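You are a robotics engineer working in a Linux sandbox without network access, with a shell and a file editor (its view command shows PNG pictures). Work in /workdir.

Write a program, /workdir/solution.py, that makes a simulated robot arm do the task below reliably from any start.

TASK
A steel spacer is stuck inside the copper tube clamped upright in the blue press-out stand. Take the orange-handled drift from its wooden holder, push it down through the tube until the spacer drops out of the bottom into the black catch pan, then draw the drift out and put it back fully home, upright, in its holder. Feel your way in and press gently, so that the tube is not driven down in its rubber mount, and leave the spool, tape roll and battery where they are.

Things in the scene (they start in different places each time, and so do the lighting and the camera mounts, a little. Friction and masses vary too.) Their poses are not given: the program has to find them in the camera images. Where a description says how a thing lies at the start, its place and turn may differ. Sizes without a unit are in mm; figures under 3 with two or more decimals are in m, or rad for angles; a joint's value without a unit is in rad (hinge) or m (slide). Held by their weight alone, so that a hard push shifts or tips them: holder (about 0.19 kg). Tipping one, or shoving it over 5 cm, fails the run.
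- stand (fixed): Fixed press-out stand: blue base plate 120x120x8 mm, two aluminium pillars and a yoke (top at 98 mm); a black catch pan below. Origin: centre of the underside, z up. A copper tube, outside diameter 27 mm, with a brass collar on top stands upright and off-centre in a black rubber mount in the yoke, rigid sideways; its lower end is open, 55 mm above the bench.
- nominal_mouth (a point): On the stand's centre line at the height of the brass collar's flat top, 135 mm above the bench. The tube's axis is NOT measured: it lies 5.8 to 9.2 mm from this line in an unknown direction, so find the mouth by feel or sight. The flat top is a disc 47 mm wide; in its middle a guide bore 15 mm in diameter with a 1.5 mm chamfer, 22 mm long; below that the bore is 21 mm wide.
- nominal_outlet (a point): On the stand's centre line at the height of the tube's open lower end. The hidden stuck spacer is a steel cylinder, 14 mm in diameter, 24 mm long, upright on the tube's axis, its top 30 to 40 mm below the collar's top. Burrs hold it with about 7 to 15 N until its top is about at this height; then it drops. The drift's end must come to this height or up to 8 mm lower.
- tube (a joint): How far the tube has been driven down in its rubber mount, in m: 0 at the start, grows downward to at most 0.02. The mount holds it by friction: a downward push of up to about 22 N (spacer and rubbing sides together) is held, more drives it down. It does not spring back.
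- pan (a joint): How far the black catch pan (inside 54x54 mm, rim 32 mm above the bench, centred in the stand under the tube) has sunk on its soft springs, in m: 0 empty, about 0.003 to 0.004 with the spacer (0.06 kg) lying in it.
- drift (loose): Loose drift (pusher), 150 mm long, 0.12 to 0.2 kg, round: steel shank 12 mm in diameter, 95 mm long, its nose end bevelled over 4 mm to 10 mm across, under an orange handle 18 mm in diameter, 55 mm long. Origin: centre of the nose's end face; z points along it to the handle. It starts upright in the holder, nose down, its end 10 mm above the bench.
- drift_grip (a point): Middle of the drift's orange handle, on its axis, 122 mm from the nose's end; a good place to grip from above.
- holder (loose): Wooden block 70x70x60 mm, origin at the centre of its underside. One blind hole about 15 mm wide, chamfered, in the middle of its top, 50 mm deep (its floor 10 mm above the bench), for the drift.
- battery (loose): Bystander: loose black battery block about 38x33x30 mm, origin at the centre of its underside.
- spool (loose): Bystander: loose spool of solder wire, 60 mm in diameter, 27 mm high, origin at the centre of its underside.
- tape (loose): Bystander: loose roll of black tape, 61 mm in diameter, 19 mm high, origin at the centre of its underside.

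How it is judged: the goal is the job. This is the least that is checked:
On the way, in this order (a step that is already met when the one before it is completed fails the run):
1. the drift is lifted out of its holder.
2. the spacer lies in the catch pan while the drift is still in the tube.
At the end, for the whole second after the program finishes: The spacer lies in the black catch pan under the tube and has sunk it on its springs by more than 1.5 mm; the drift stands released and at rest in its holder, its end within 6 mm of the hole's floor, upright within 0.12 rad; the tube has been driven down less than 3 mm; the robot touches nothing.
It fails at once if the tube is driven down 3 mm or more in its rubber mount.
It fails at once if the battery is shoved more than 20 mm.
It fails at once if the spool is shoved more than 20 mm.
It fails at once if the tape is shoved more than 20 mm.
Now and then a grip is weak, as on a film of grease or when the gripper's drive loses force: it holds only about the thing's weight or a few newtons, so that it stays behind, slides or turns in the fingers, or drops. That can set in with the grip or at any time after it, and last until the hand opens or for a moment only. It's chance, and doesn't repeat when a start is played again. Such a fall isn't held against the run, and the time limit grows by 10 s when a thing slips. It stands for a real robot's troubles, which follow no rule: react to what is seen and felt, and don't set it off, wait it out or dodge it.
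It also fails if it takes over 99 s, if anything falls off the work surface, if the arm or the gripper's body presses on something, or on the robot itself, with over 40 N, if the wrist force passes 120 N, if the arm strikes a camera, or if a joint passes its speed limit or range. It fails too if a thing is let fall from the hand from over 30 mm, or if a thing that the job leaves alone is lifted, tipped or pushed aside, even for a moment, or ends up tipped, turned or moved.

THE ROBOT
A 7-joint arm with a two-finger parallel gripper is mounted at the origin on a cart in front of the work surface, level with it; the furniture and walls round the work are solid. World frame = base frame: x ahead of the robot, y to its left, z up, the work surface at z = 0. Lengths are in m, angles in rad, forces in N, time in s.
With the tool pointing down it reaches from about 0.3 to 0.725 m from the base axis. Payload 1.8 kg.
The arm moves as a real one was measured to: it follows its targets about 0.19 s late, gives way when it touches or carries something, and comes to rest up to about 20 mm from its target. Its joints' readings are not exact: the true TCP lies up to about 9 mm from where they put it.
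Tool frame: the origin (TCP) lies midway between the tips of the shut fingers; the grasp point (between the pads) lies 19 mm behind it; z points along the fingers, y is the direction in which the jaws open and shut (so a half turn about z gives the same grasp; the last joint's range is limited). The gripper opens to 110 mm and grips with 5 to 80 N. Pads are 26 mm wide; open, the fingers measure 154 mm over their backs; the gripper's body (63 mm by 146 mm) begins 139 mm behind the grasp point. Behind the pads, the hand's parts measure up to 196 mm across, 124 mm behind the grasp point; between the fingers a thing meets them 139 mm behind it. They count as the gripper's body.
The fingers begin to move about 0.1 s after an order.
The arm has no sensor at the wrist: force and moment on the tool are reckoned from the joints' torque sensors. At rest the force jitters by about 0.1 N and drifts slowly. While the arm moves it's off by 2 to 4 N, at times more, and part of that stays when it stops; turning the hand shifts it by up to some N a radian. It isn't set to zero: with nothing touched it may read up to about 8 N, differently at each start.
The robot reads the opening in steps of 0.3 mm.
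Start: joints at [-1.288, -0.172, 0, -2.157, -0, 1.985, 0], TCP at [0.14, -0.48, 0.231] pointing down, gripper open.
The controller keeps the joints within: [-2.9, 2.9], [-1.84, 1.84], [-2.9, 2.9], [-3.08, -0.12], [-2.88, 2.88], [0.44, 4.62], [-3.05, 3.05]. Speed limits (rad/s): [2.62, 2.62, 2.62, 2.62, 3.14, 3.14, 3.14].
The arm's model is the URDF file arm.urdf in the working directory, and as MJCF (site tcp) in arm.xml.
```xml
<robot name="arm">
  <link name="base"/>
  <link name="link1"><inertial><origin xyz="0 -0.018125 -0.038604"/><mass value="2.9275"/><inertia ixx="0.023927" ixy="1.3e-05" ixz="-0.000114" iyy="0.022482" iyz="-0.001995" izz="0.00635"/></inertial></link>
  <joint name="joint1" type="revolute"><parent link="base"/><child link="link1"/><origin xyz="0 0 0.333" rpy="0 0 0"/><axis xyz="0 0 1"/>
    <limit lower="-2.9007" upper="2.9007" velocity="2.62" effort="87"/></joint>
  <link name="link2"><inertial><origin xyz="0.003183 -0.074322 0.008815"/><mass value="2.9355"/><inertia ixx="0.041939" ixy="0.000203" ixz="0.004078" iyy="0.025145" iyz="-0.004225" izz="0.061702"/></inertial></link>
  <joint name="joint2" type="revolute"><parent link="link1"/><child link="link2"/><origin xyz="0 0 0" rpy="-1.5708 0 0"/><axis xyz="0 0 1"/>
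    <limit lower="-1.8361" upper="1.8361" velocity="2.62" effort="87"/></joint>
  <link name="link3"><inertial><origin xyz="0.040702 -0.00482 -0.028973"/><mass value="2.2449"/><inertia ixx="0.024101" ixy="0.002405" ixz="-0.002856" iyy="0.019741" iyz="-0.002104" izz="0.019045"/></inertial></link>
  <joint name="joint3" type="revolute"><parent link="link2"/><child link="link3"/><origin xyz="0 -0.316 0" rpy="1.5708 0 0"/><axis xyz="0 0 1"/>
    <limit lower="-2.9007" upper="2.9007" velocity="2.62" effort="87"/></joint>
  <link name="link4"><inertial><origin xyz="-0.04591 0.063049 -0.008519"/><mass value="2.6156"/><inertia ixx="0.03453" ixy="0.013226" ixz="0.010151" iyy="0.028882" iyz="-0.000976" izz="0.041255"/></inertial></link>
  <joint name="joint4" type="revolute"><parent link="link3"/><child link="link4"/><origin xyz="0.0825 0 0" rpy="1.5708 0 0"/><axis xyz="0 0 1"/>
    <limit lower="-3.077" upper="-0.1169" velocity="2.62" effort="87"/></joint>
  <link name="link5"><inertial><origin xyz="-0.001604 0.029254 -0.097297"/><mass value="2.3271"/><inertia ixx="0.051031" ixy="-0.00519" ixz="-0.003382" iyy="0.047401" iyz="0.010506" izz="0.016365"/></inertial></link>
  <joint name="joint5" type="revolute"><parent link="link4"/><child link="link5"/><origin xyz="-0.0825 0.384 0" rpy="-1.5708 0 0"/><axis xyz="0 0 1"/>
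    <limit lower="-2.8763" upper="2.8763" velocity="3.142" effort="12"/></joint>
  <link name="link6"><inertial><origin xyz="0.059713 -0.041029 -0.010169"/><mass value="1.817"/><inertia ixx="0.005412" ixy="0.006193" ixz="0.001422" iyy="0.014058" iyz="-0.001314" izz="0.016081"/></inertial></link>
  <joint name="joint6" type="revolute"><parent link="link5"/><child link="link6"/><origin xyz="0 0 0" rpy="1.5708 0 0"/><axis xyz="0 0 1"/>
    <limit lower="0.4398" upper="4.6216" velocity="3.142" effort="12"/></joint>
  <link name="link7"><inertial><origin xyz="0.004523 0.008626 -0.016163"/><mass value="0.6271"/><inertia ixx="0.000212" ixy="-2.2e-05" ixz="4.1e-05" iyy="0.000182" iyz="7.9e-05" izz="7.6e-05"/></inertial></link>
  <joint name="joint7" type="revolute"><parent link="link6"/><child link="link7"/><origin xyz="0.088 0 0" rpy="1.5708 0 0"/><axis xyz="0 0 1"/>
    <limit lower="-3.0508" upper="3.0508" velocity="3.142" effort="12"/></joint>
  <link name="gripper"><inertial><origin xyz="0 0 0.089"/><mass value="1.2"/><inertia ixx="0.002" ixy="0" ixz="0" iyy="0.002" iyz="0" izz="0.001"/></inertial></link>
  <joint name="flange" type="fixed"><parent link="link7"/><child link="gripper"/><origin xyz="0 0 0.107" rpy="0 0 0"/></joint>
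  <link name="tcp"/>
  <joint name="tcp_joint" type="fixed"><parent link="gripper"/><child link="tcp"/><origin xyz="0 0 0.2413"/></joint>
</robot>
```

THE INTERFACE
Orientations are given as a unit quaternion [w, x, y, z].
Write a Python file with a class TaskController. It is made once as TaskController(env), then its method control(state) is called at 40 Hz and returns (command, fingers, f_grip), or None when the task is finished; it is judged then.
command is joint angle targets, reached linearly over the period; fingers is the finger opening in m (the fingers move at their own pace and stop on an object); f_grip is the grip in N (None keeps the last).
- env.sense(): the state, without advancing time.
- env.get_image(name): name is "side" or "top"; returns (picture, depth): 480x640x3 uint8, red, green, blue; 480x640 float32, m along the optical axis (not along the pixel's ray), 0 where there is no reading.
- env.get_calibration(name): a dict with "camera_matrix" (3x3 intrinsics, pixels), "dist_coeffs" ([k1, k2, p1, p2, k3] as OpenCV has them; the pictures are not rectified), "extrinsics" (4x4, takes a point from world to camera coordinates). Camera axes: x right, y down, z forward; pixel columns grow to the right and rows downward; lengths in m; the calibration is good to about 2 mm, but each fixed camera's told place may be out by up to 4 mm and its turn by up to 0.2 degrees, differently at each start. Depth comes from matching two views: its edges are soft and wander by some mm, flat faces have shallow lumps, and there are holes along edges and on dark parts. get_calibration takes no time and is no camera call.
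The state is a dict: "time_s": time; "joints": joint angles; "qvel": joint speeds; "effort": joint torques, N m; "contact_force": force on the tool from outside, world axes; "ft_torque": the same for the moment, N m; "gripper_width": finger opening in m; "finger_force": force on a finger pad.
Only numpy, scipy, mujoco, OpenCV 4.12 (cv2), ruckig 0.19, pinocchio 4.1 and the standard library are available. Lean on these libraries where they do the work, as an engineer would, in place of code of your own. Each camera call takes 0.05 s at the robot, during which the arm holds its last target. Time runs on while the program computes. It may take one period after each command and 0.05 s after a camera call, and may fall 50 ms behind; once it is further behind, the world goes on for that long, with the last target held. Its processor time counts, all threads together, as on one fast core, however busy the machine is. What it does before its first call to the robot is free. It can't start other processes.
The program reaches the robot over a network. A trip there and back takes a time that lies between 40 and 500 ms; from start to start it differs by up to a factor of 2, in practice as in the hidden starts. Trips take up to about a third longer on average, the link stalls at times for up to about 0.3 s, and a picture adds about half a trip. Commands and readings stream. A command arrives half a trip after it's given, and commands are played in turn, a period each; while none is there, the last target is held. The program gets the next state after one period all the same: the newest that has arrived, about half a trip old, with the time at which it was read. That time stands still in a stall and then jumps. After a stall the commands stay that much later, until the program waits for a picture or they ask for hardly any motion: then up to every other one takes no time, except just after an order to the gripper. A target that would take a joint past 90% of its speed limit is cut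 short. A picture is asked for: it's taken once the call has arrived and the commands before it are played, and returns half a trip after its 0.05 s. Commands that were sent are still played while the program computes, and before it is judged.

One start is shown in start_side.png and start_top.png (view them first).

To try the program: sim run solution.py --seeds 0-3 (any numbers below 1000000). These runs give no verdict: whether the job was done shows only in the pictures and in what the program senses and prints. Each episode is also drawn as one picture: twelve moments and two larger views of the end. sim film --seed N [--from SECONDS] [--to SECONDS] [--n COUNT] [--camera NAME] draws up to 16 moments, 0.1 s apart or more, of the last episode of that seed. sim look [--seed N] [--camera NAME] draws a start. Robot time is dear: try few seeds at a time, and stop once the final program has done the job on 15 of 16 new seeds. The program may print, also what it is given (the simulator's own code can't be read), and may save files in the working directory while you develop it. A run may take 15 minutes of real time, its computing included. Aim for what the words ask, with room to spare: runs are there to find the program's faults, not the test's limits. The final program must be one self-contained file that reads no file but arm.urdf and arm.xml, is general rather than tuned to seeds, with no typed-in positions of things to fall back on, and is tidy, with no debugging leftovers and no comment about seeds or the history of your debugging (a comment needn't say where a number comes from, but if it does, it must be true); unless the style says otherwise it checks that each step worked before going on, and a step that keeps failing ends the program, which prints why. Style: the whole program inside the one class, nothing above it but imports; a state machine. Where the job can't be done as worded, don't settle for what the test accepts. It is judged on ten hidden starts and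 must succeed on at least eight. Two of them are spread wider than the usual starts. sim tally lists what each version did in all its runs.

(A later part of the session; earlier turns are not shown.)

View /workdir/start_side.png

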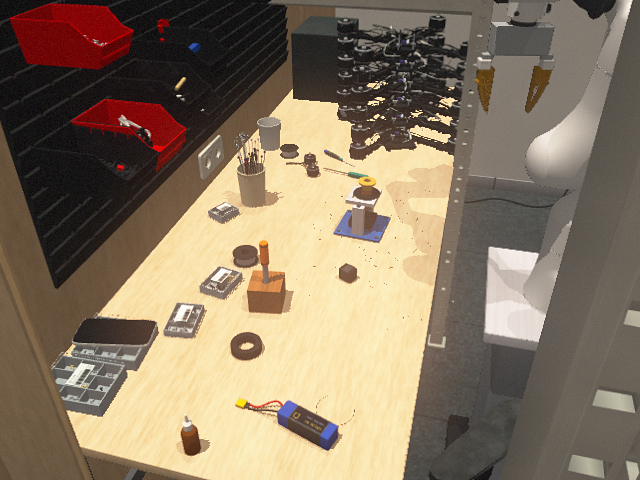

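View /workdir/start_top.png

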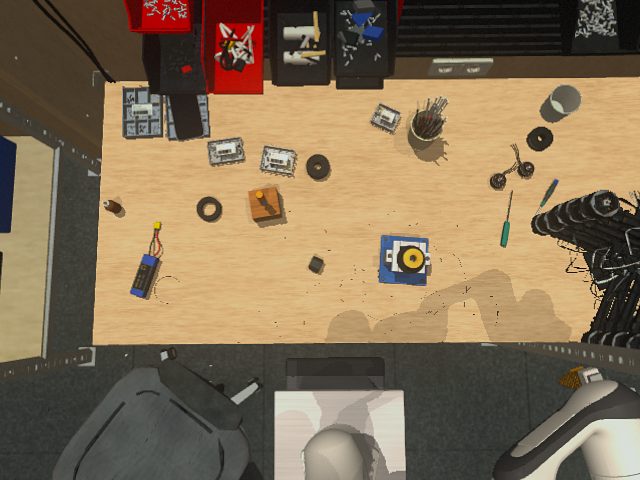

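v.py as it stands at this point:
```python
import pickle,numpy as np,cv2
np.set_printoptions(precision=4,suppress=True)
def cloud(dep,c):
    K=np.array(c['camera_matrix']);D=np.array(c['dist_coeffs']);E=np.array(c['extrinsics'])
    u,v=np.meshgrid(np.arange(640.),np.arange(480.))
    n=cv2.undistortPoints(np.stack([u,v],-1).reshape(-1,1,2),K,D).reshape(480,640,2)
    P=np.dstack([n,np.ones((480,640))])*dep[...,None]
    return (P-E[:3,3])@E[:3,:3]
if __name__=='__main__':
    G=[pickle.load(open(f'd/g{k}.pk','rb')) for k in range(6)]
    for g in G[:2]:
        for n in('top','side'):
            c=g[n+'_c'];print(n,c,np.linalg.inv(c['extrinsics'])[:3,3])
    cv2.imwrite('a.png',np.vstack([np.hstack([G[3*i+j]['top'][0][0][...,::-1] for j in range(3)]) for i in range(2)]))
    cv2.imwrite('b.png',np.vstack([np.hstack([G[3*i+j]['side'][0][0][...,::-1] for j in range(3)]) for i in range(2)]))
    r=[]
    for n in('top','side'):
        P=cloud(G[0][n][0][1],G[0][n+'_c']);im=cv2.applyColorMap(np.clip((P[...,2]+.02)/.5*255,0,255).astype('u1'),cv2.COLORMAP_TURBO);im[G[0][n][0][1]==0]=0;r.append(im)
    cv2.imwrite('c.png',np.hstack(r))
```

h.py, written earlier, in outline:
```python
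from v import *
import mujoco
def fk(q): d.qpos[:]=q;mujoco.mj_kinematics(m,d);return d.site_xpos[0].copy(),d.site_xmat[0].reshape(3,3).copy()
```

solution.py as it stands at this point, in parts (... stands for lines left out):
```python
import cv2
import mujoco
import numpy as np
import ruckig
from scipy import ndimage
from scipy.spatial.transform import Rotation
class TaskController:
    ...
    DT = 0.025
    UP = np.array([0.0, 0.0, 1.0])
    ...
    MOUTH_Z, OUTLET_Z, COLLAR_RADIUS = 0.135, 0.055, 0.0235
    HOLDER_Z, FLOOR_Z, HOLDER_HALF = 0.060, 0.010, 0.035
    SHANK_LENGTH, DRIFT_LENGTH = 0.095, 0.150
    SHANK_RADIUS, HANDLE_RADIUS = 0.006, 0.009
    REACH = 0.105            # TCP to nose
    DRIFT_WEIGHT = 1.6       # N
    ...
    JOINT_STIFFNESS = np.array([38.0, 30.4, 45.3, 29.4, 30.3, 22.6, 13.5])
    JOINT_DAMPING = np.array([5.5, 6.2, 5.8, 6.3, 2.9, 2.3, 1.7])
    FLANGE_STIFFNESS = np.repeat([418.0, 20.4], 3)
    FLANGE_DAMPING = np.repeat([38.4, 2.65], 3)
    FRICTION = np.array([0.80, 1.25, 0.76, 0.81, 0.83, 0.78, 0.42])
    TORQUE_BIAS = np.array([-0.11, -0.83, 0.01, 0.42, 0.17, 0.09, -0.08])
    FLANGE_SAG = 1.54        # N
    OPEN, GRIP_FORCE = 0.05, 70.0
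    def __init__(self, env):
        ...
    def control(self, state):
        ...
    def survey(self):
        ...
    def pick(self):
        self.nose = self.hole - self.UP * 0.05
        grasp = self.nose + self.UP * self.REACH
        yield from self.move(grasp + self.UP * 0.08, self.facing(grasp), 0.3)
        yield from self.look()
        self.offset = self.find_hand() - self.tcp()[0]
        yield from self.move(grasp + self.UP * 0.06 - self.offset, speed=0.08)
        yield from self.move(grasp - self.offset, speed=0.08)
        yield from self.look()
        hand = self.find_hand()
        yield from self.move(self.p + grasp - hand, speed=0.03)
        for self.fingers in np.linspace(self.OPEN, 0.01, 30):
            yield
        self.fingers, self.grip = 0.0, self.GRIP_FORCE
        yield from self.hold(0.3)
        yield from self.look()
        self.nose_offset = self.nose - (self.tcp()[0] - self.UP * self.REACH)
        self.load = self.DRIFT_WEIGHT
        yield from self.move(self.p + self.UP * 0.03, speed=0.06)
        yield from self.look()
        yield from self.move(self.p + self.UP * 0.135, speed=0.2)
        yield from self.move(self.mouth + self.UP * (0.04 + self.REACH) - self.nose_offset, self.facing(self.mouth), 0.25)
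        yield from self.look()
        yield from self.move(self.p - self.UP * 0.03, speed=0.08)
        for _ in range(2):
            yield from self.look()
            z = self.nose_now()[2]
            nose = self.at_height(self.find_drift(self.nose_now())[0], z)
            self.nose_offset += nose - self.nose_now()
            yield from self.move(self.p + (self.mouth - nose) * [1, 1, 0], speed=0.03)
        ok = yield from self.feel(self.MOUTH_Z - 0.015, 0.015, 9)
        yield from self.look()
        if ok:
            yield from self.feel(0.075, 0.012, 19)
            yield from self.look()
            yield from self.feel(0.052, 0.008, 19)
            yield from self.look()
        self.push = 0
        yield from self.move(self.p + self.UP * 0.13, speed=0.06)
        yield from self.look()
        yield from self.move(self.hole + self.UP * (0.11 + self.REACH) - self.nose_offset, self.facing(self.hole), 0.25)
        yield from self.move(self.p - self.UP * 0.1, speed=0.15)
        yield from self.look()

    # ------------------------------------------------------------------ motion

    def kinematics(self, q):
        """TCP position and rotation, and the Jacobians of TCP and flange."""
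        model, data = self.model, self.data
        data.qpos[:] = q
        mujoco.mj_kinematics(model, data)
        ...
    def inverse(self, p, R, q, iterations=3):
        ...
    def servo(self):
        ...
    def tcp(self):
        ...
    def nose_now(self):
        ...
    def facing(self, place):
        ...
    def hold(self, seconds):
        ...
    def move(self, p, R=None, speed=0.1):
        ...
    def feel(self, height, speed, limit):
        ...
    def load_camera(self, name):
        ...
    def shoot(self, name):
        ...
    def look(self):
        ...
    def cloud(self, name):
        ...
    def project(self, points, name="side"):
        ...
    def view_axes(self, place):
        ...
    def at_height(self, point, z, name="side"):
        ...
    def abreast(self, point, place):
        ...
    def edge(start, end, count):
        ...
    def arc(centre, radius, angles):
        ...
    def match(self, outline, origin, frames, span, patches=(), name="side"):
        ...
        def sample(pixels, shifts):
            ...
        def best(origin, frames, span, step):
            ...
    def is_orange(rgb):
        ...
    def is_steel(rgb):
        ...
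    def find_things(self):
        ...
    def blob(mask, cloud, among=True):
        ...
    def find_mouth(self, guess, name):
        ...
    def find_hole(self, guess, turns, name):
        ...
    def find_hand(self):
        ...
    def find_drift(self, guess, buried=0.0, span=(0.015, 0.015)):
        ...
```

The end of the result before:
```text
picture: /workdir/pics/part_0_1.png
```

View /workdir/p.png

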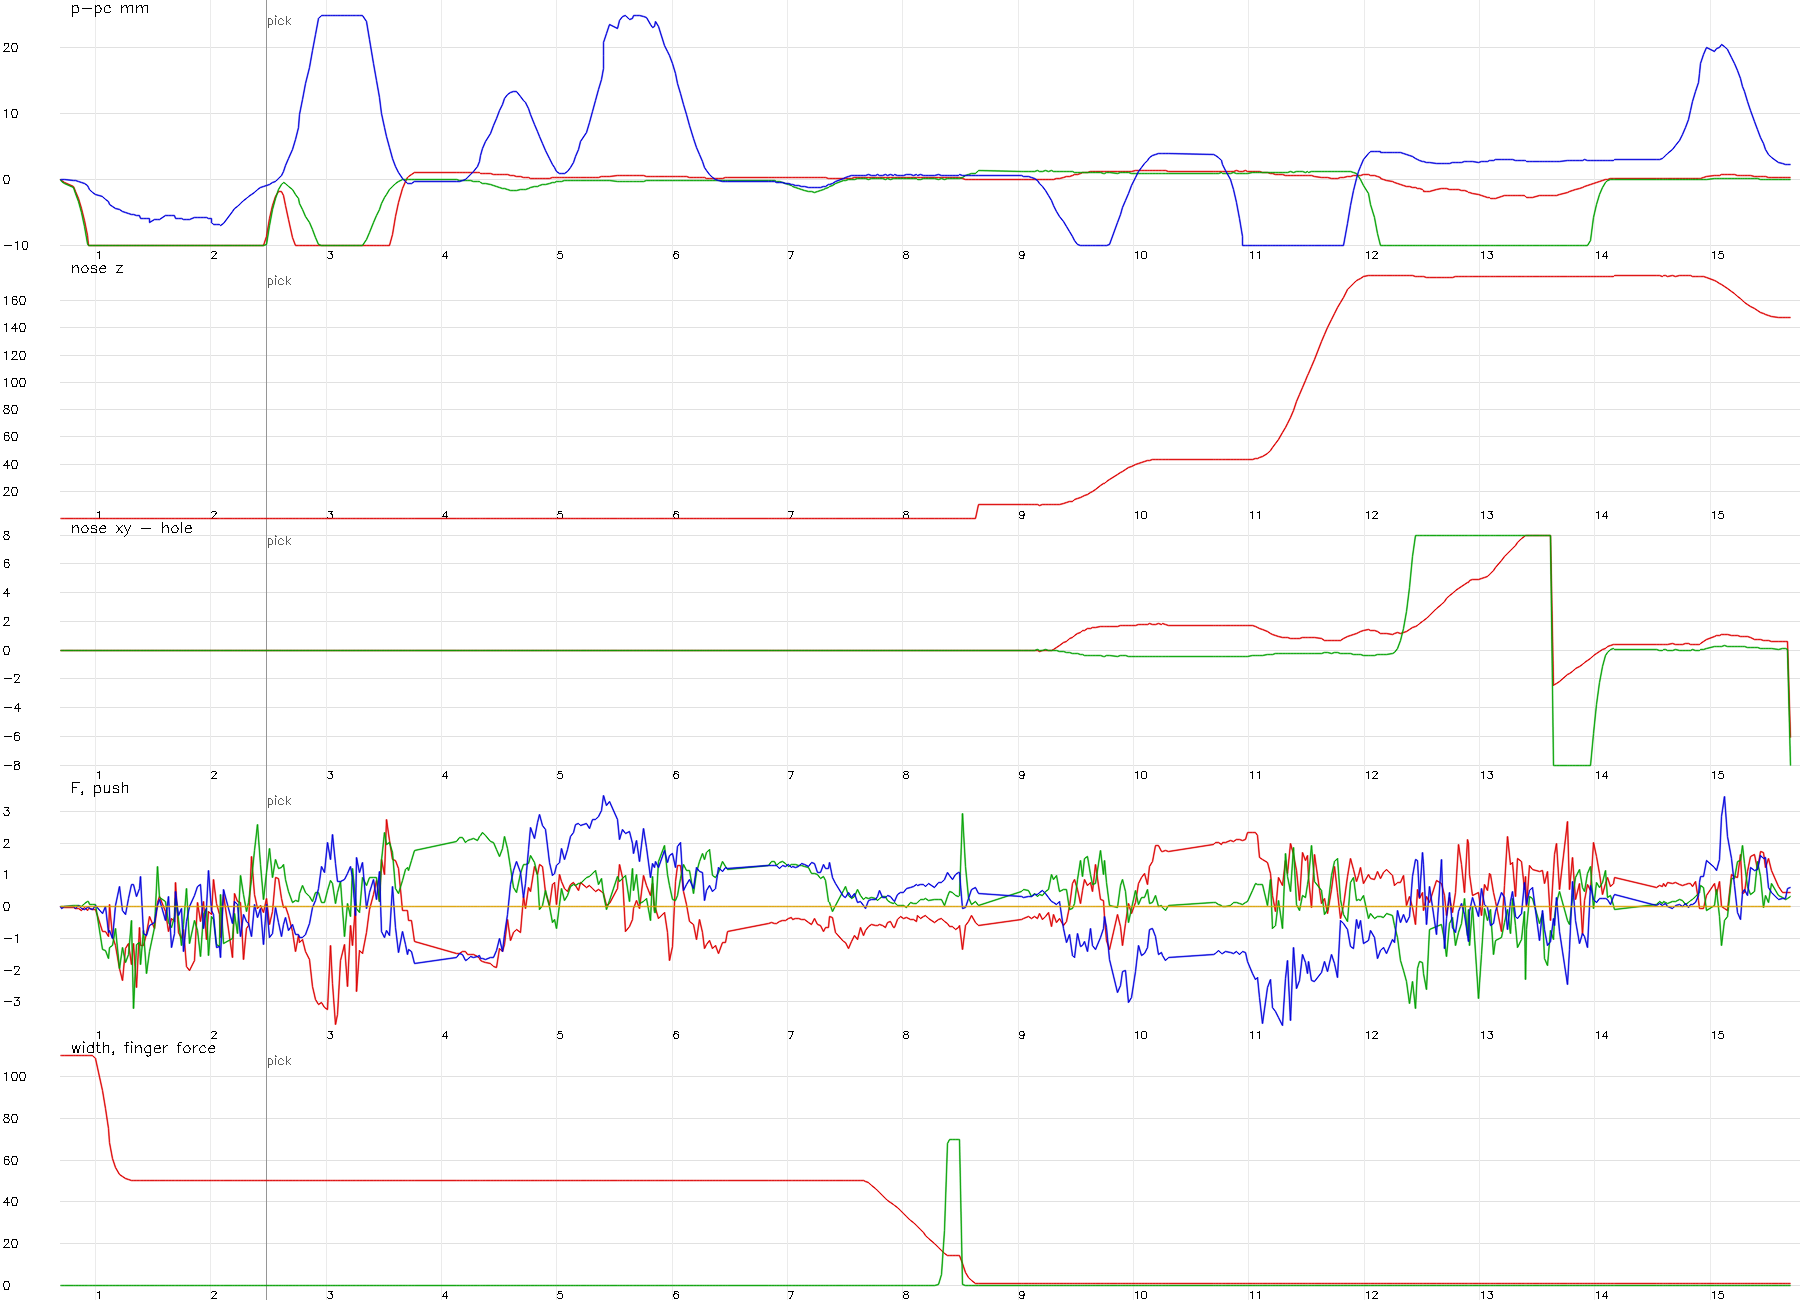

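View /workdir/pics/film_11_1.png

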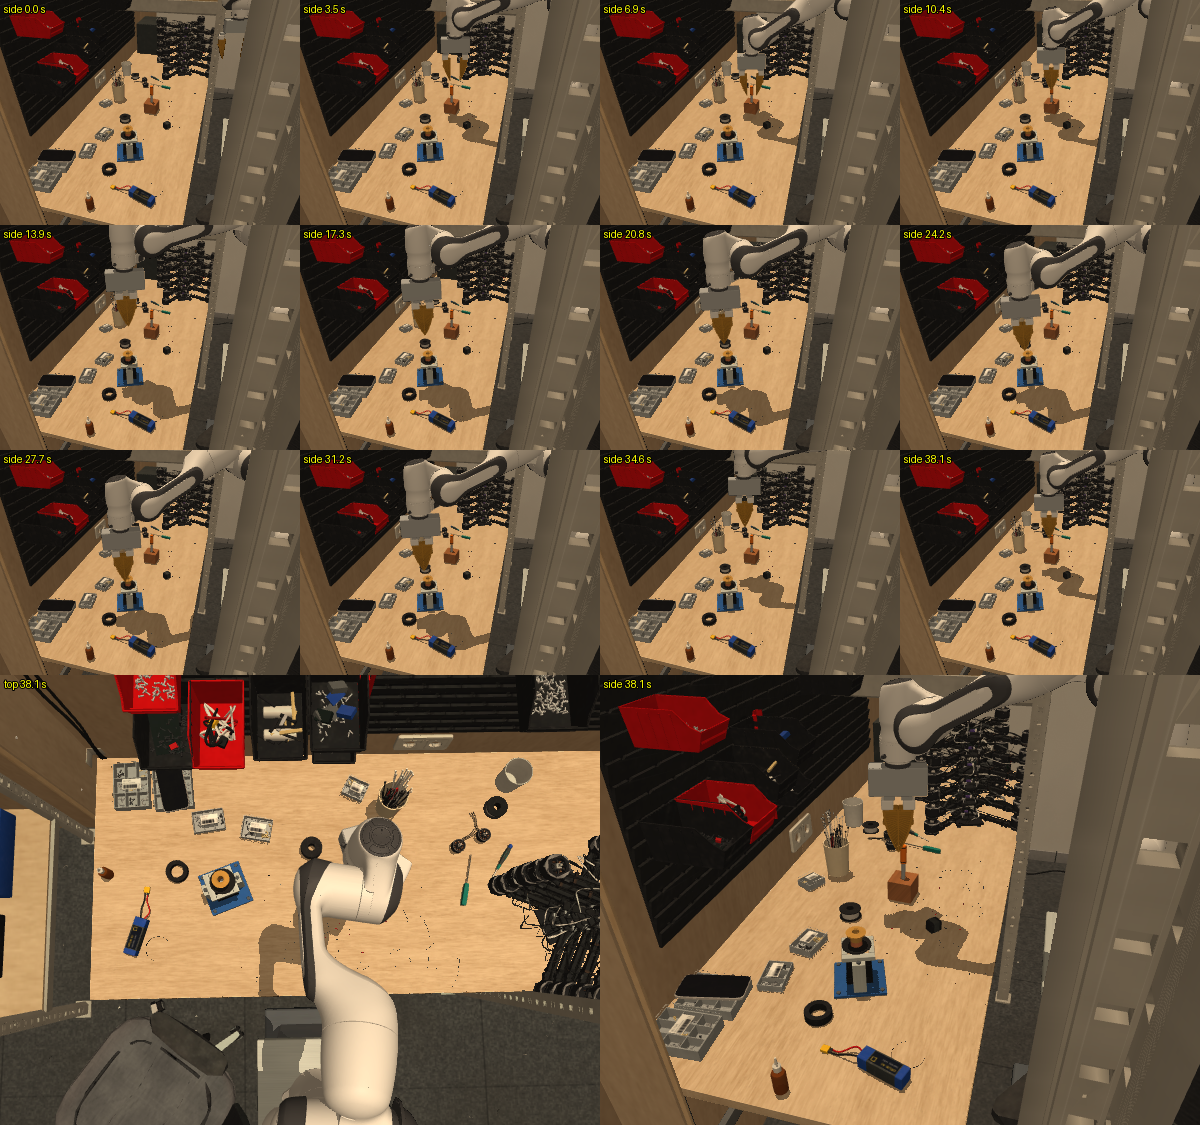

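```bash
cd /workdir; cat > z.py <<'E'
import sys;from v import *
from h import proj
T=[]
for i in sys.argv[1:]:
    o=pickle.load(open(f'd/r{i}.pk','rb'));S=[p for p in o['pics'] if p['name']=='side'];r=[]
    for p in S[:5]+S[-1:]:
        u,v=proj(o['hole']*[1,1,0]+[0,0,.11],o['cal']['side']).astype(int)
        r.append(cv2.resize(p['im'][v-60:v+50,u-30:u+30,::-1],None,fx=5,fy=5,interpolation=cv2.INTER_CUBIC));print(p['offset']*1e3,p['eye']-np.linalg.inv(o['cal']['side']['extrinsics'])[:3,3])
    T.append(np.hstack(r));print([(f[0],f[3]*1e3) for f in o['fits']])
cv2.imwrite('a.png',np.vstack(T))
E
python z.py 37611 13288
```

View /workdir/a.png

```text
[0. 0. 0.] [0.     0.     0.0065]
[0. 0. 0.] [0.     0.     0.0065]
[-2.1118 -1.5321  0.8609] [0.     0.     0.0065]
[-2.1118 -1.5321  0.8609] [0.     0.     0.0065]
[-2.1118 -1.5321  0.8609] [0.     0.     0.0065]
[-2.1118 -1.5321  0.8609] [0.     0.     0.0065]
[(1, array([-0.4642,  0.2413,  0.    ])), (1, array([4.9464, 4.7153, 0.    ])), (0, array([-3.2862, -0.7914, -2.2834])), (0, array([-3.4747, -1.4294, -2.8008])), (2, array([-2.3452, -0.955 ,  1.2391])), (3, array([-0.4051, -0.1648,  0.2194])), (7, array([ 3.7391,  0.8893, -1.1788])), (8, array([0.0085, 0.002 , 0.858 ]))]
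[0. 0. 0.] [ 0.      0.     -0.0012]
[0. 0. 0.] [ 0.      0.     -0.0012]
[-0.7307 -2.0803  0.7239] [ 0.      0.     -0.0012]
[-0.7307 -2.0803  0.7239] [ 0.      0.     -0.0012]
[-0.7307 -2.0803  0.7239] [ 0.      0.     -0.0012]
[-0.7307 -2.0803  0.7239] [ 0.      0.     -0.0012]
[(1, array([-0.9415, -0.6863,  0.    ])), (1, array([ 4.5715, -5.0167,  0.    ])), (0, array([-0.1735, -0.0673,  3.469 ])), (0, array([-0.2606, -0.0686,  2.9987])), (2, array([-1.1946, -0.3151,  1.6251])), (3, array([-0.7352, -0.1935,  0.2844])), (7, array([-8.943 , -3.4742,  4.5789])), (8, array([-5.2525, -2.0331, 19.7138]))]
```

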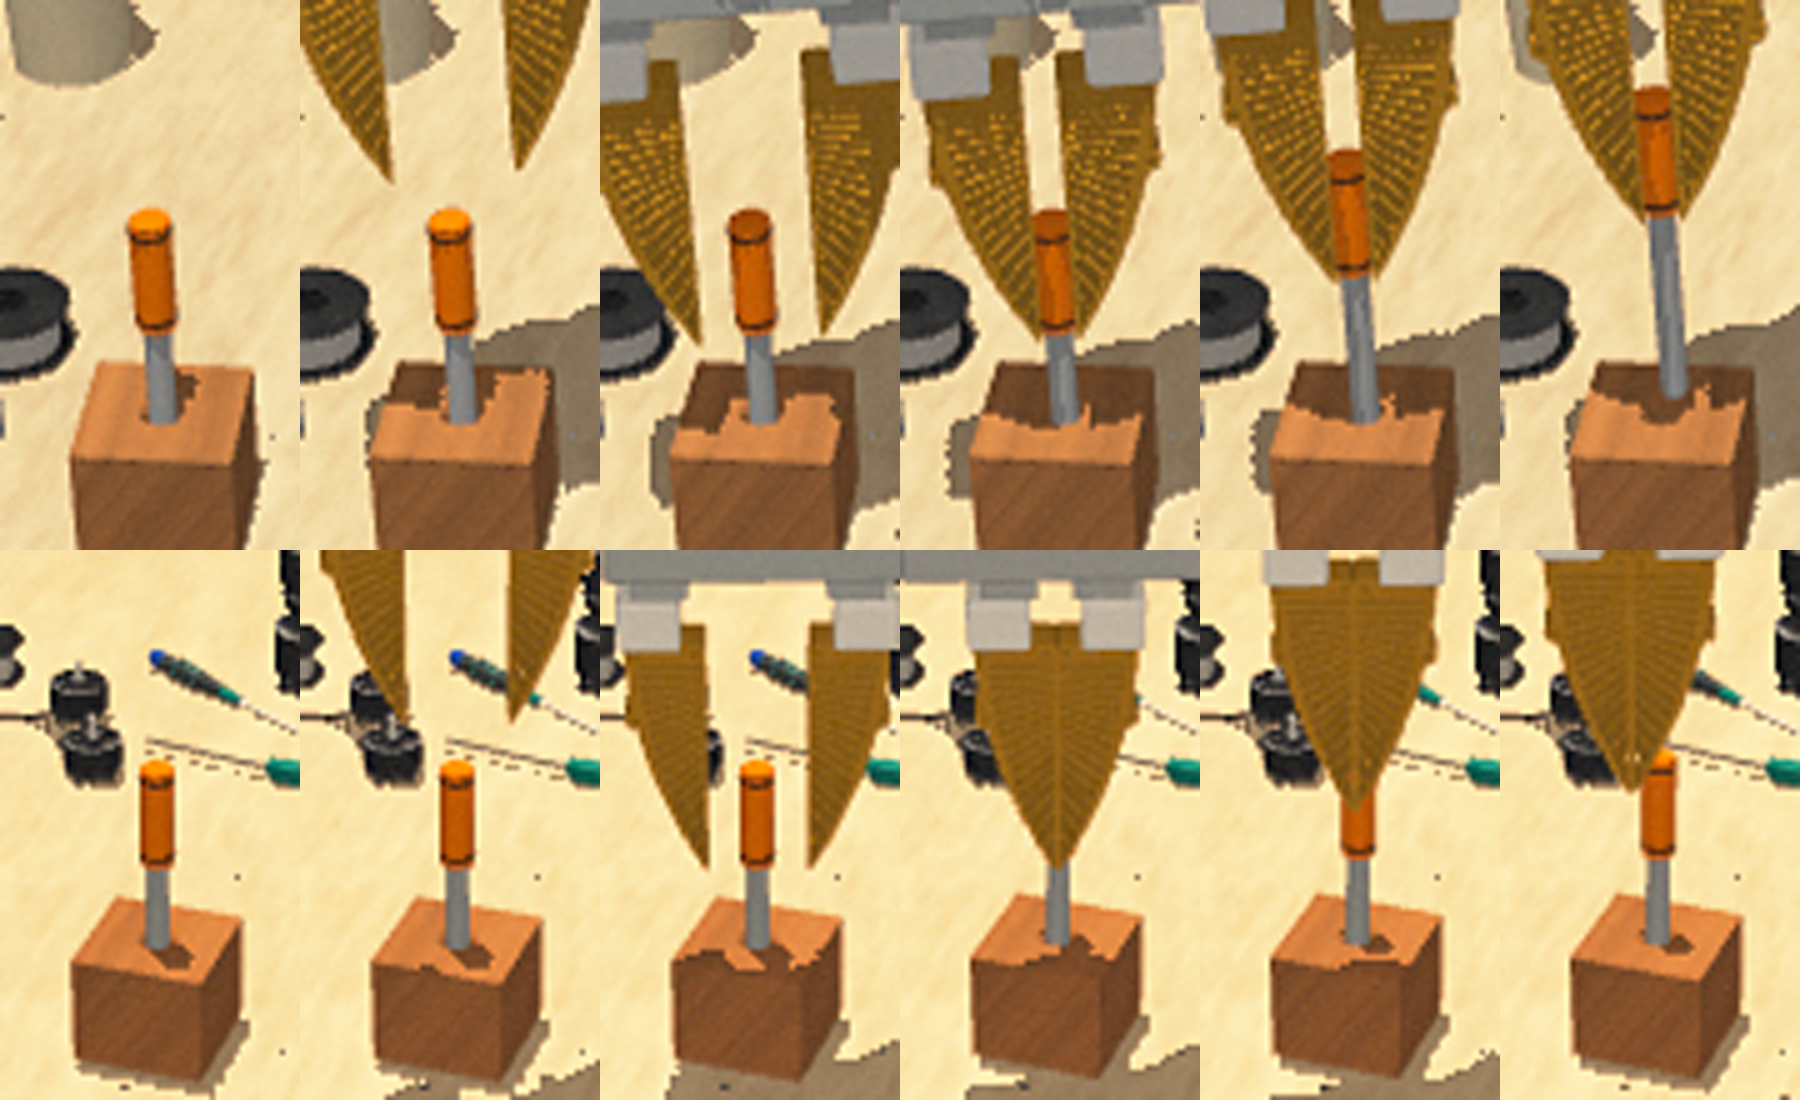

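```bash
cd /workdir; python - <<'E'
s=open('solution.py').read()
a=s.index("        yield from self.move(self.mouth + self.UP * (0.04");b=s.index("    # ------------------------------------------------------------------ motion")
s=s[:a]+'''        yield from self.look()
        R0=self.R
        for ang in (1.57,):
            yield from self.move(self.p, Rotation.from_rotvec([0,0,ang]).as_matrix()@R0, 0.3)
            yield from self.look()
'''+s[b:]
open('dev.py','w').write(s+open('devtail.py').read())
E
sim run dev.py --seeds 0-1
cat > z.py <<'E'
import sys;from v import *
from h import proj,fk
T=[]
for i in sys.argv[1:]:
    o=pickle.load(open(f'd/r{i}.pk','rb'));S=[p for p in o['pics'] if p['name']=='side'];r=[]
    for P in S[-2:]:
        p,R=fk(P['st']['joints']);c=o['cal']['side'];p=p+P['offset']-(P['eye']-np.linalg.inv(c['extrinsics'])[:3,3]);print(P['st']['gripper_width'])
        t=(P['eye']-p)*[1,1,0];t/=np.linalg.norm(t);b=np.cross([0,0,1],t)
        y,z=np.meshgrid(np.arange(-.075,.075,.0003),np.arange(.2,-.13,-.0003));W=p+y[...,None]*b+z[...,None]*[0,0,1]
        uv=proj(W,c).astype('f4');I=cv2.remap(P['im'][...,::-1].copy(),uv[...,0],uv[...,1],cv2.INTER_CUBIC);I[::4,250]=(255,0,255);I[667,::4]=(255,0,255);T.append(I)
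cv2.imwrite('a.png',np.hstack(T))
E
python z.py 37611 13288
```

View /workdir/a.png

```text
seed 0: ran (16.08 s, 0.12 s of it while the program computed)
  peaks (forces smoothed over 0.04 s; joint_speed as a share of its limit): {'wrist_N': 2.94, 'joint_speed': 0.39}
  printed:
    id 37611
seed 1: ran (16.21 s, 0.14 s of it while the program computed)
  peaks (forces smoothed over 0.04 s; joint_speed as a share of its limit): {'wrist_N': 3.04, 'joint_speed': 0.39}
  printed:
    id 13288
seed 0 drawn, picture: /workdir/pics/film_13_0.png
seed 1 drawn, picture: /workdir/pics/film_13_1.png
2 run
0.0144
0.0144
0.0144
0.0144
```

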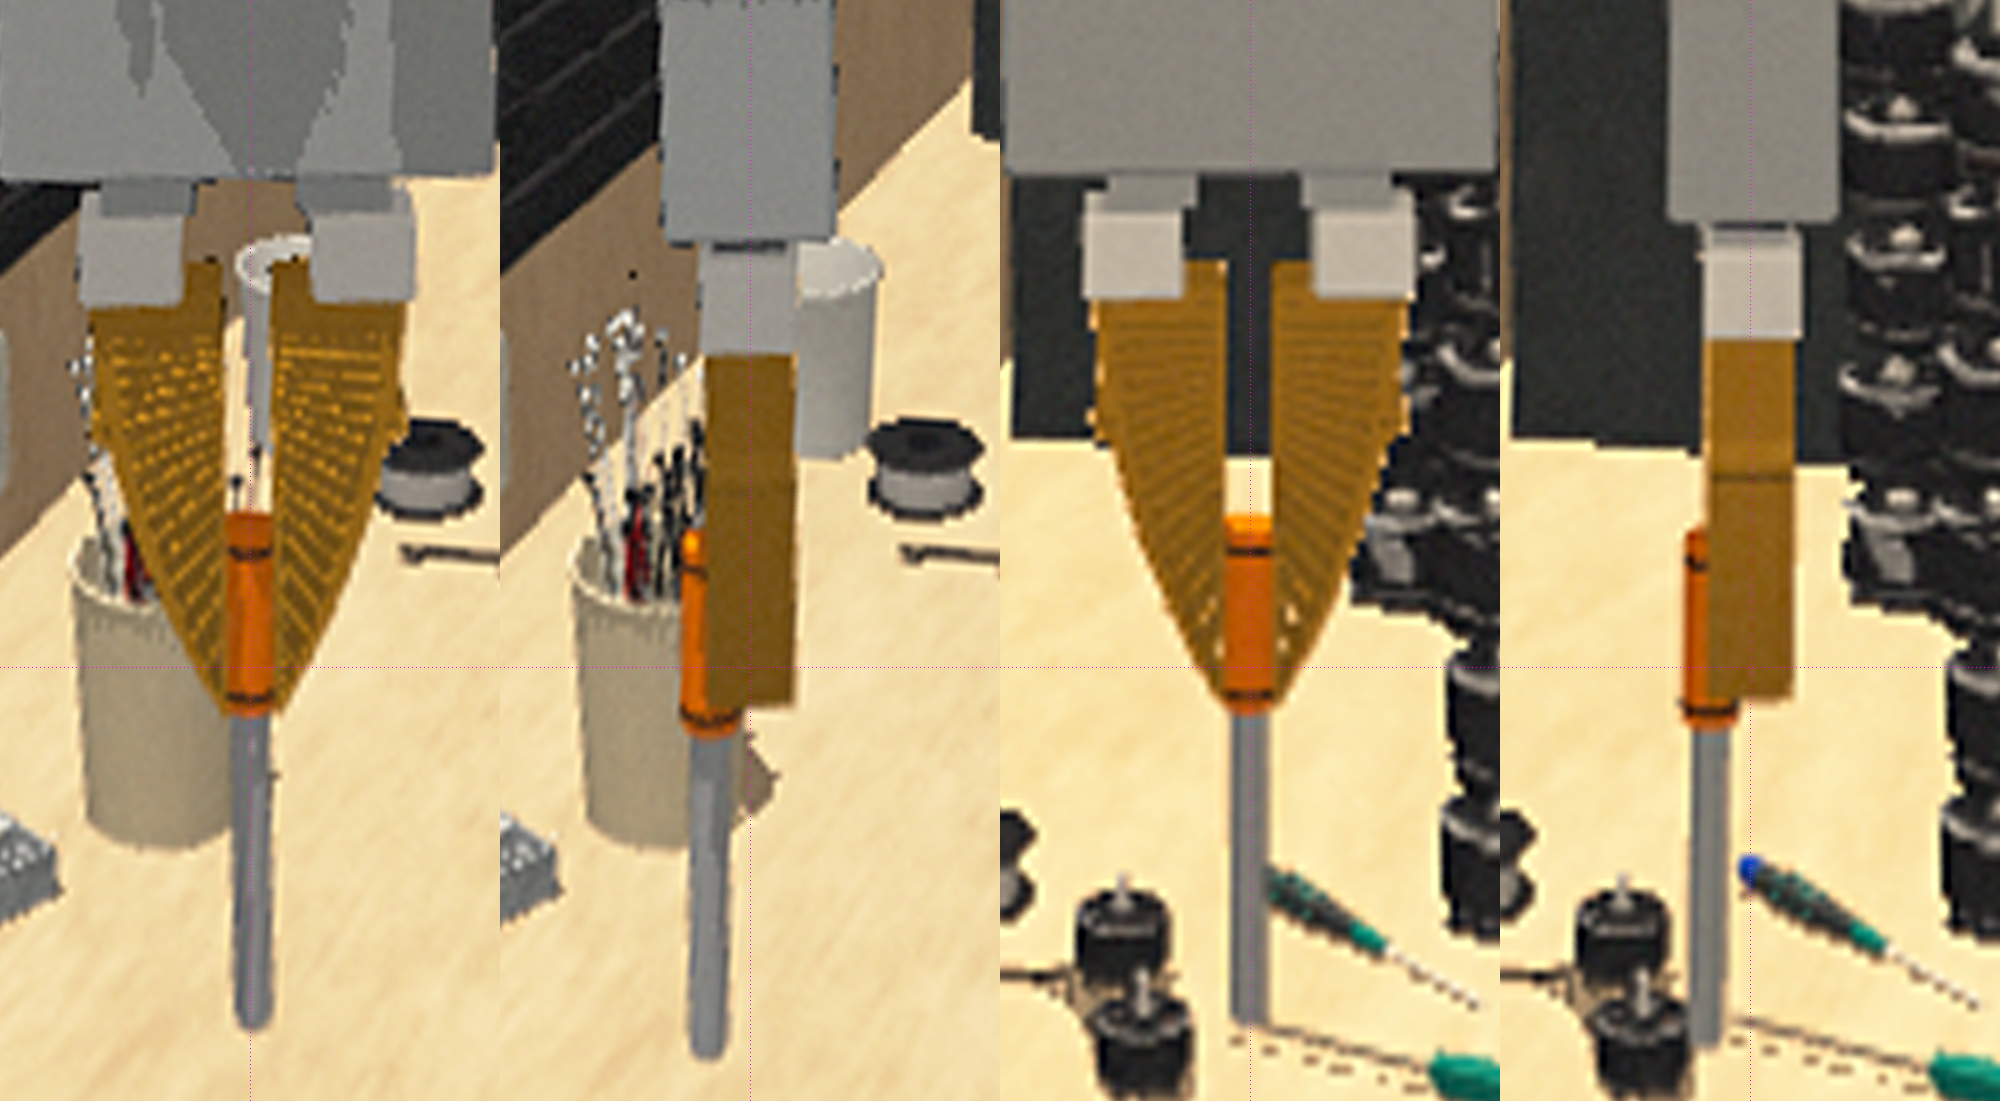

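```bash
cd /workdir; cat > b.py <<'E'
from v import *;import solution
for k in range(6):
    g=pickle.load(open(f'd/g{k}.pk','rb'))
    class E:
        def sense(s):return g['s0']
        def get_calibration(s,n):return g[n+'_c']
        def get_image(s,n):return g[n][0]
    c=solution.TaskController(E());c.find_things();out=[]
    for i in range(3):
      c.cameras['side']['depth']=g['side'][i][1];P=c.cloud('side');t,b=c.view_axes(c.hole)
      ns=[np.array([np.cos(a),np.sin(a),0]) for a in c.holder_turn+np.arange(4)*np.pi/2];n=max(ns,key=lambda n:n@t);s=np.cross([0,0,1],n)
      def along(pts,n):
        u,v=np.rint(c.project(pts)).astype(int).T;return np.median((P[v,u]-pts)@n)/(n@t if n[2]==0 else 1)*1e3
      out.append([along(np.array([c.hole+n*.035+s*y-[0,0,z] for y in np.linspace(-.022,.022,20) for z in np.linspace(.012,.048,15)]),n),
       along(np.array([c.hole+t*.009+b*y+[0,0,z] for y in np.linspace(-.002,.002,3) for z in np.linspace(.05,.09,15)]),t),
       along(np.array([c.hole+n*x+s*y for y in np.linspace(-.025,.025,20) for x in np.linspace(.012,.028,15)]),np.array([0,0,1.])),
       along(np.array([c.hole+t*x+b*y-[0,0,.06] for y in np.linspace(-.07,.07,40) for x in np.linspace(.06,.1,15)]),np.array([0,0,1.]))])
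    print(c.hole,np.array(out).T.round(1).tolist())
E
python b.py
```

```text
[0.5886 0.2755 0.06  ] [[3.1, 1.5, 1.7], [-0.7, -0.8, 0.4], [-1.3, 0.1, -0.3], [1.4, 0.9, 1.2]]
[ 0.5661 -0.136   0.06  ] [[1.8, 1.5, 1.4], [-0.6, 0.1, -0.4], [0.4, -0.1, -1.5], [1.2, 1.5, 2.1]]
[0.5973 0.1618 0.06  ] [[-0.4, -0.6, -1.5], [0.1, 0.8, -0.3], [-0.6, 0.9, 0.1], [-1.0, -0.6, -0.5]]
[ 0.5564 -0.1343  0.06  ] [[-1.2, -2.2, -2.5], [-2.9, -3.3, -2.3], [0.1, -1.0, -0.6], [0.3, 0.7, -0.2]]
[ 0.5365 -0.2196  0.06  ] [[-2.2, -1.5, 0.2], [-4.1, -4.2, -2.8], [-1.6, -1.1, -1.0], [-0.6, -0.8, -1.0]]
[0.6043 0.1472 0.06  ] [[1.0, 1.2, 0.1], [-2.4, -1.4, -2.7], [-1.3, -1.6, -0.5], [-0.7, 0.3, -0.7]]
```

```bash
cd /workdir; cat > pu.py <<'E'
from v import *;import solution,mujoco
g=pickle.load(open('d/g0.pk','rb'))
class E:
    def sense(s):return g['s0']
    def get_calibration(s,n):return g[n+'_c']
c=solution.TaskController(E())
def setup(p):
    q=c.inverse(p,c.facing(p),np.array([0,.3,0,-2.2,0,2.4,1.3]),30);_,_,J,Fl=c.kinematics(q)
    K=np.diag(c.JOINT_STIFFNESS)+Fl.T*c.FLANGE_STIFFNESS@Fl;D=np.diag(c.JOINT_DAMPING)+Fl.T*c.FLANGE_DAMPING@Fl
    mujoco.mj_forward(c.model,c.data);M=np.zeros((7,7));mujoco.mj_fullM(c.model,c.data,M);return J,K,D,M
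def run(S,prof,F,rel,rest,mode):
    J,K,D,M=S;dt=.0025;f=c.FRICTION;dn=-np.linalg.pinv(J)[:,2];dn[[0,2,4,6]]=0;sl=np.sign(dn)*f
    H=M/dt+D;Hi=np.linalg.inv(H);A=np.vstack([np.eye(7),J[2]]);W=A@Hi@A.T;lam=np.zeros(8);q=np.zeros(7);v=q*0;zs=0;lo=0;lat=0
    tt=np.arange(len(prof)+2)*.025;U=np.r_[rest,prof,rest];cm=np.linalg.solve(K,J[2]);rate=abs(np.diff(U)).max()*abs(cm).max()/.025
    for i in range(280):
        u=np.interp(i*dt,tt,U);v0=Hi@(M@v/dt-K@q+sl-J[2]*u);b=A@v0;z=J[2]@q;b[7]+=max(0,z-zs)/dt
        hi=np.r_[f,F if -zs<rel else 0];l=np.r_[-f,0]
        for it in range(12):
            for j in range(8): lam[j]=min(hi[j],max(l[j],lam[j]-(b[j]+W[j]@lam)/W[j,j]))
        v=v0+Hi@A.T@lam;q=q+v*dt;zs=min(zs,J[2]@q);n=J[:2]@q+np.cross(J[3:]@q,[0,0,-.105])[:2];lat=max(lat,np.linalg.norm(n))
    return -zs*1e3,lat*1e3,rate
for p in([.45,0,.165],[.66,.2,.165]):
    S=setup(np.array(p));J,K,D,M=S;print('k',1/(J[2]@np.linalg.solve(K,J[2])),'m',1/(J[2]@np.linalg.solve(M,J[2])),'D',1/(J[2]@np.linalg.solve(D,J[2])))
    for name,sh in dict(a=[.5,1,1,.5,0],b=[.5,1,1,.5,0,-.4,-.4,0],c=[.5,1,1,1,.5,0,-.4,-.4,0],d=[.5,1,.5,0,-.3,0]).items():
        for F in(5,10,15):
            r=[]
            for dF in(3,5,8):
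                pr=np.array(sh)*(F+dF);a=run(S,pr,F,1,2,0);b=run(S,pr,F,.0003,2,0);r.append(f'{a[0]:.1f}/{b[0]:.1f} lat {b[1]:.1f} r{a[2]:.1f}')
            print(name,F,r)
E
python pu.py
```

```text
k 571.0527421149154 m 5.8527378281173785 D 64.43105506375518
a 5 ['0.8/4.1 lat 2.3 r0.4', '1.6/5.1 lat 3.0 r0.5', '3.1/7.1 lat 4.4 r0.6']
a 10 ['0.5/4.5 lat 2.5 r0.6', '1.2/6.1 lat 3.7 r0.7', '2.3/8.1 lat 5.2 r0.8']
a 15 ['0.4/4.8 lat 2.8 r0.8', '0.9/7.0 lat 4.3 r0.9', '1.9/9.3 lat 6.0 r1.1']
b 5 ['0.8/3.8 lat 2.1 r0.4', '1.6/3.8 lat 2.7 r0.5', '3.1/5.7 lat 4.2 r0.6']
b 10 ['0.6/3.8 lat 1.9 r0.6', '1.2/4.3 lat 3.3 r0.7', '2.3/6.4 lat 4.9 r0.8']
b 15 ['0.5/3.9 lat 2.1 r0.8', '1.0/4.9 lat 3.9 r0.9', '1.9/7.3 lat 5.6 r1.1']
c 5 ['1.4/3.8 lat 2.7 r0.4', '2.7/5.6 lat 4.1 r0.5', '4.7/8.4 lat 6.0 r0.6']
c 10 ['1.1/5.0 lat 3.8 r0.6', '2.2/7.4 lat 5.5 r0.7', '4.0/10.2 lat 7.4 r0.8']
c 15 ['1.0/6.2 lat 4.8 r0.8', '1.9/9.1 lat 6.8 r0.9', '3.5/12.1 lat 8.9 r1.1']
d 5 ['0.3/0.3 lat 0.2 r0.4', '0.7/3.8 lat 2.1 r0.5', '1.5/3.7 lat 2.4 r0.6']
d 10 ['0.1/0.1 lat 0.4 r0.6', '0.3/3.9 lat 2.1 r0.7', '0.9/3.7 lat 2.3 r0.8']
d 15 ['0.1/0.1 lat 0.6 r0.8', '0.2/0.2 lat 0.7 r0.9', '0.6/3.7 lat 2.3 r1.1']
k 500.30106367009256 m 5.4625725683187705 D 52.505479033157705
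a 5 ['0.8/5.0 lat 1.5 r0.3', '1.8/6.1 lat 2.2 r0.4', '3.5/8.3 lat 3.3 r0.6']
a 10 ['0.6/5.4 lat 1.7 r0.6', '1.3/7.2 lat 2.7 r0.7', '2.6/9.8 lat 4.0 r0.8']
a 15 ['0.5/6.0 lat 2.1 r0.8', '1.0/8.2 lat 3.2 r0.9', '2.1/11.2 lat 4.7 r1.0']
b 5 ['0.9/4.4 lat 1.3 r0.3', '1.8/4.2 lat 2.2 r0.4', '3.4/6.4 lat 3.3 r0.6']
b 10 ['0.6/4.4 lat 1.5 r0.6', '1.3/4.8 lat 2.6 r0.7', '2.6/7.5 lat 3.9 r0.8']
b 15 ['0.5/4.4 lat 1.9 r0.8', '1.1/5.5 lat 3.1 r0.9', '2.1/8.6 lat 4.5 r1.0']
c 5 ['1.6/4.2 lat 2.2 r0.3', '3.0/6.5 lat 3.2 r0.4', '5.3/9.6 lat 4.6 r0.6']
c 10 ['1.3/5.7 lat 3.0 r0.6', '2.4/8.4 lat 4.3 r0.7', '4.4/11.8 lat 5.8 r0.8']
c 15 ['1.1/7.4 lat 3.9 r0.8', '2.1/10.3 lat 5.3 r0.9', '3.9/14.1 lat 7.0 r1.0']
d 5 ['0.3/0.3 lat 0.2 r0.3', '0.7/4.4 lat 1.4 r0.4', '1.6/4.3 lat 1.9 r0.6']
d 10 ['0.1/0.1 lat 0.5 r0.6', '0.4/4.6 lat 1.4 r0.7', '1.0/4.3 lat 1.9 r0.8']
d 15 ['0.1/0.1 lat 0.7 r0.8', '0.2/0.2 lat 0.7 r0.9', '0.6/4.3 lat 1.8 r1.0']
```

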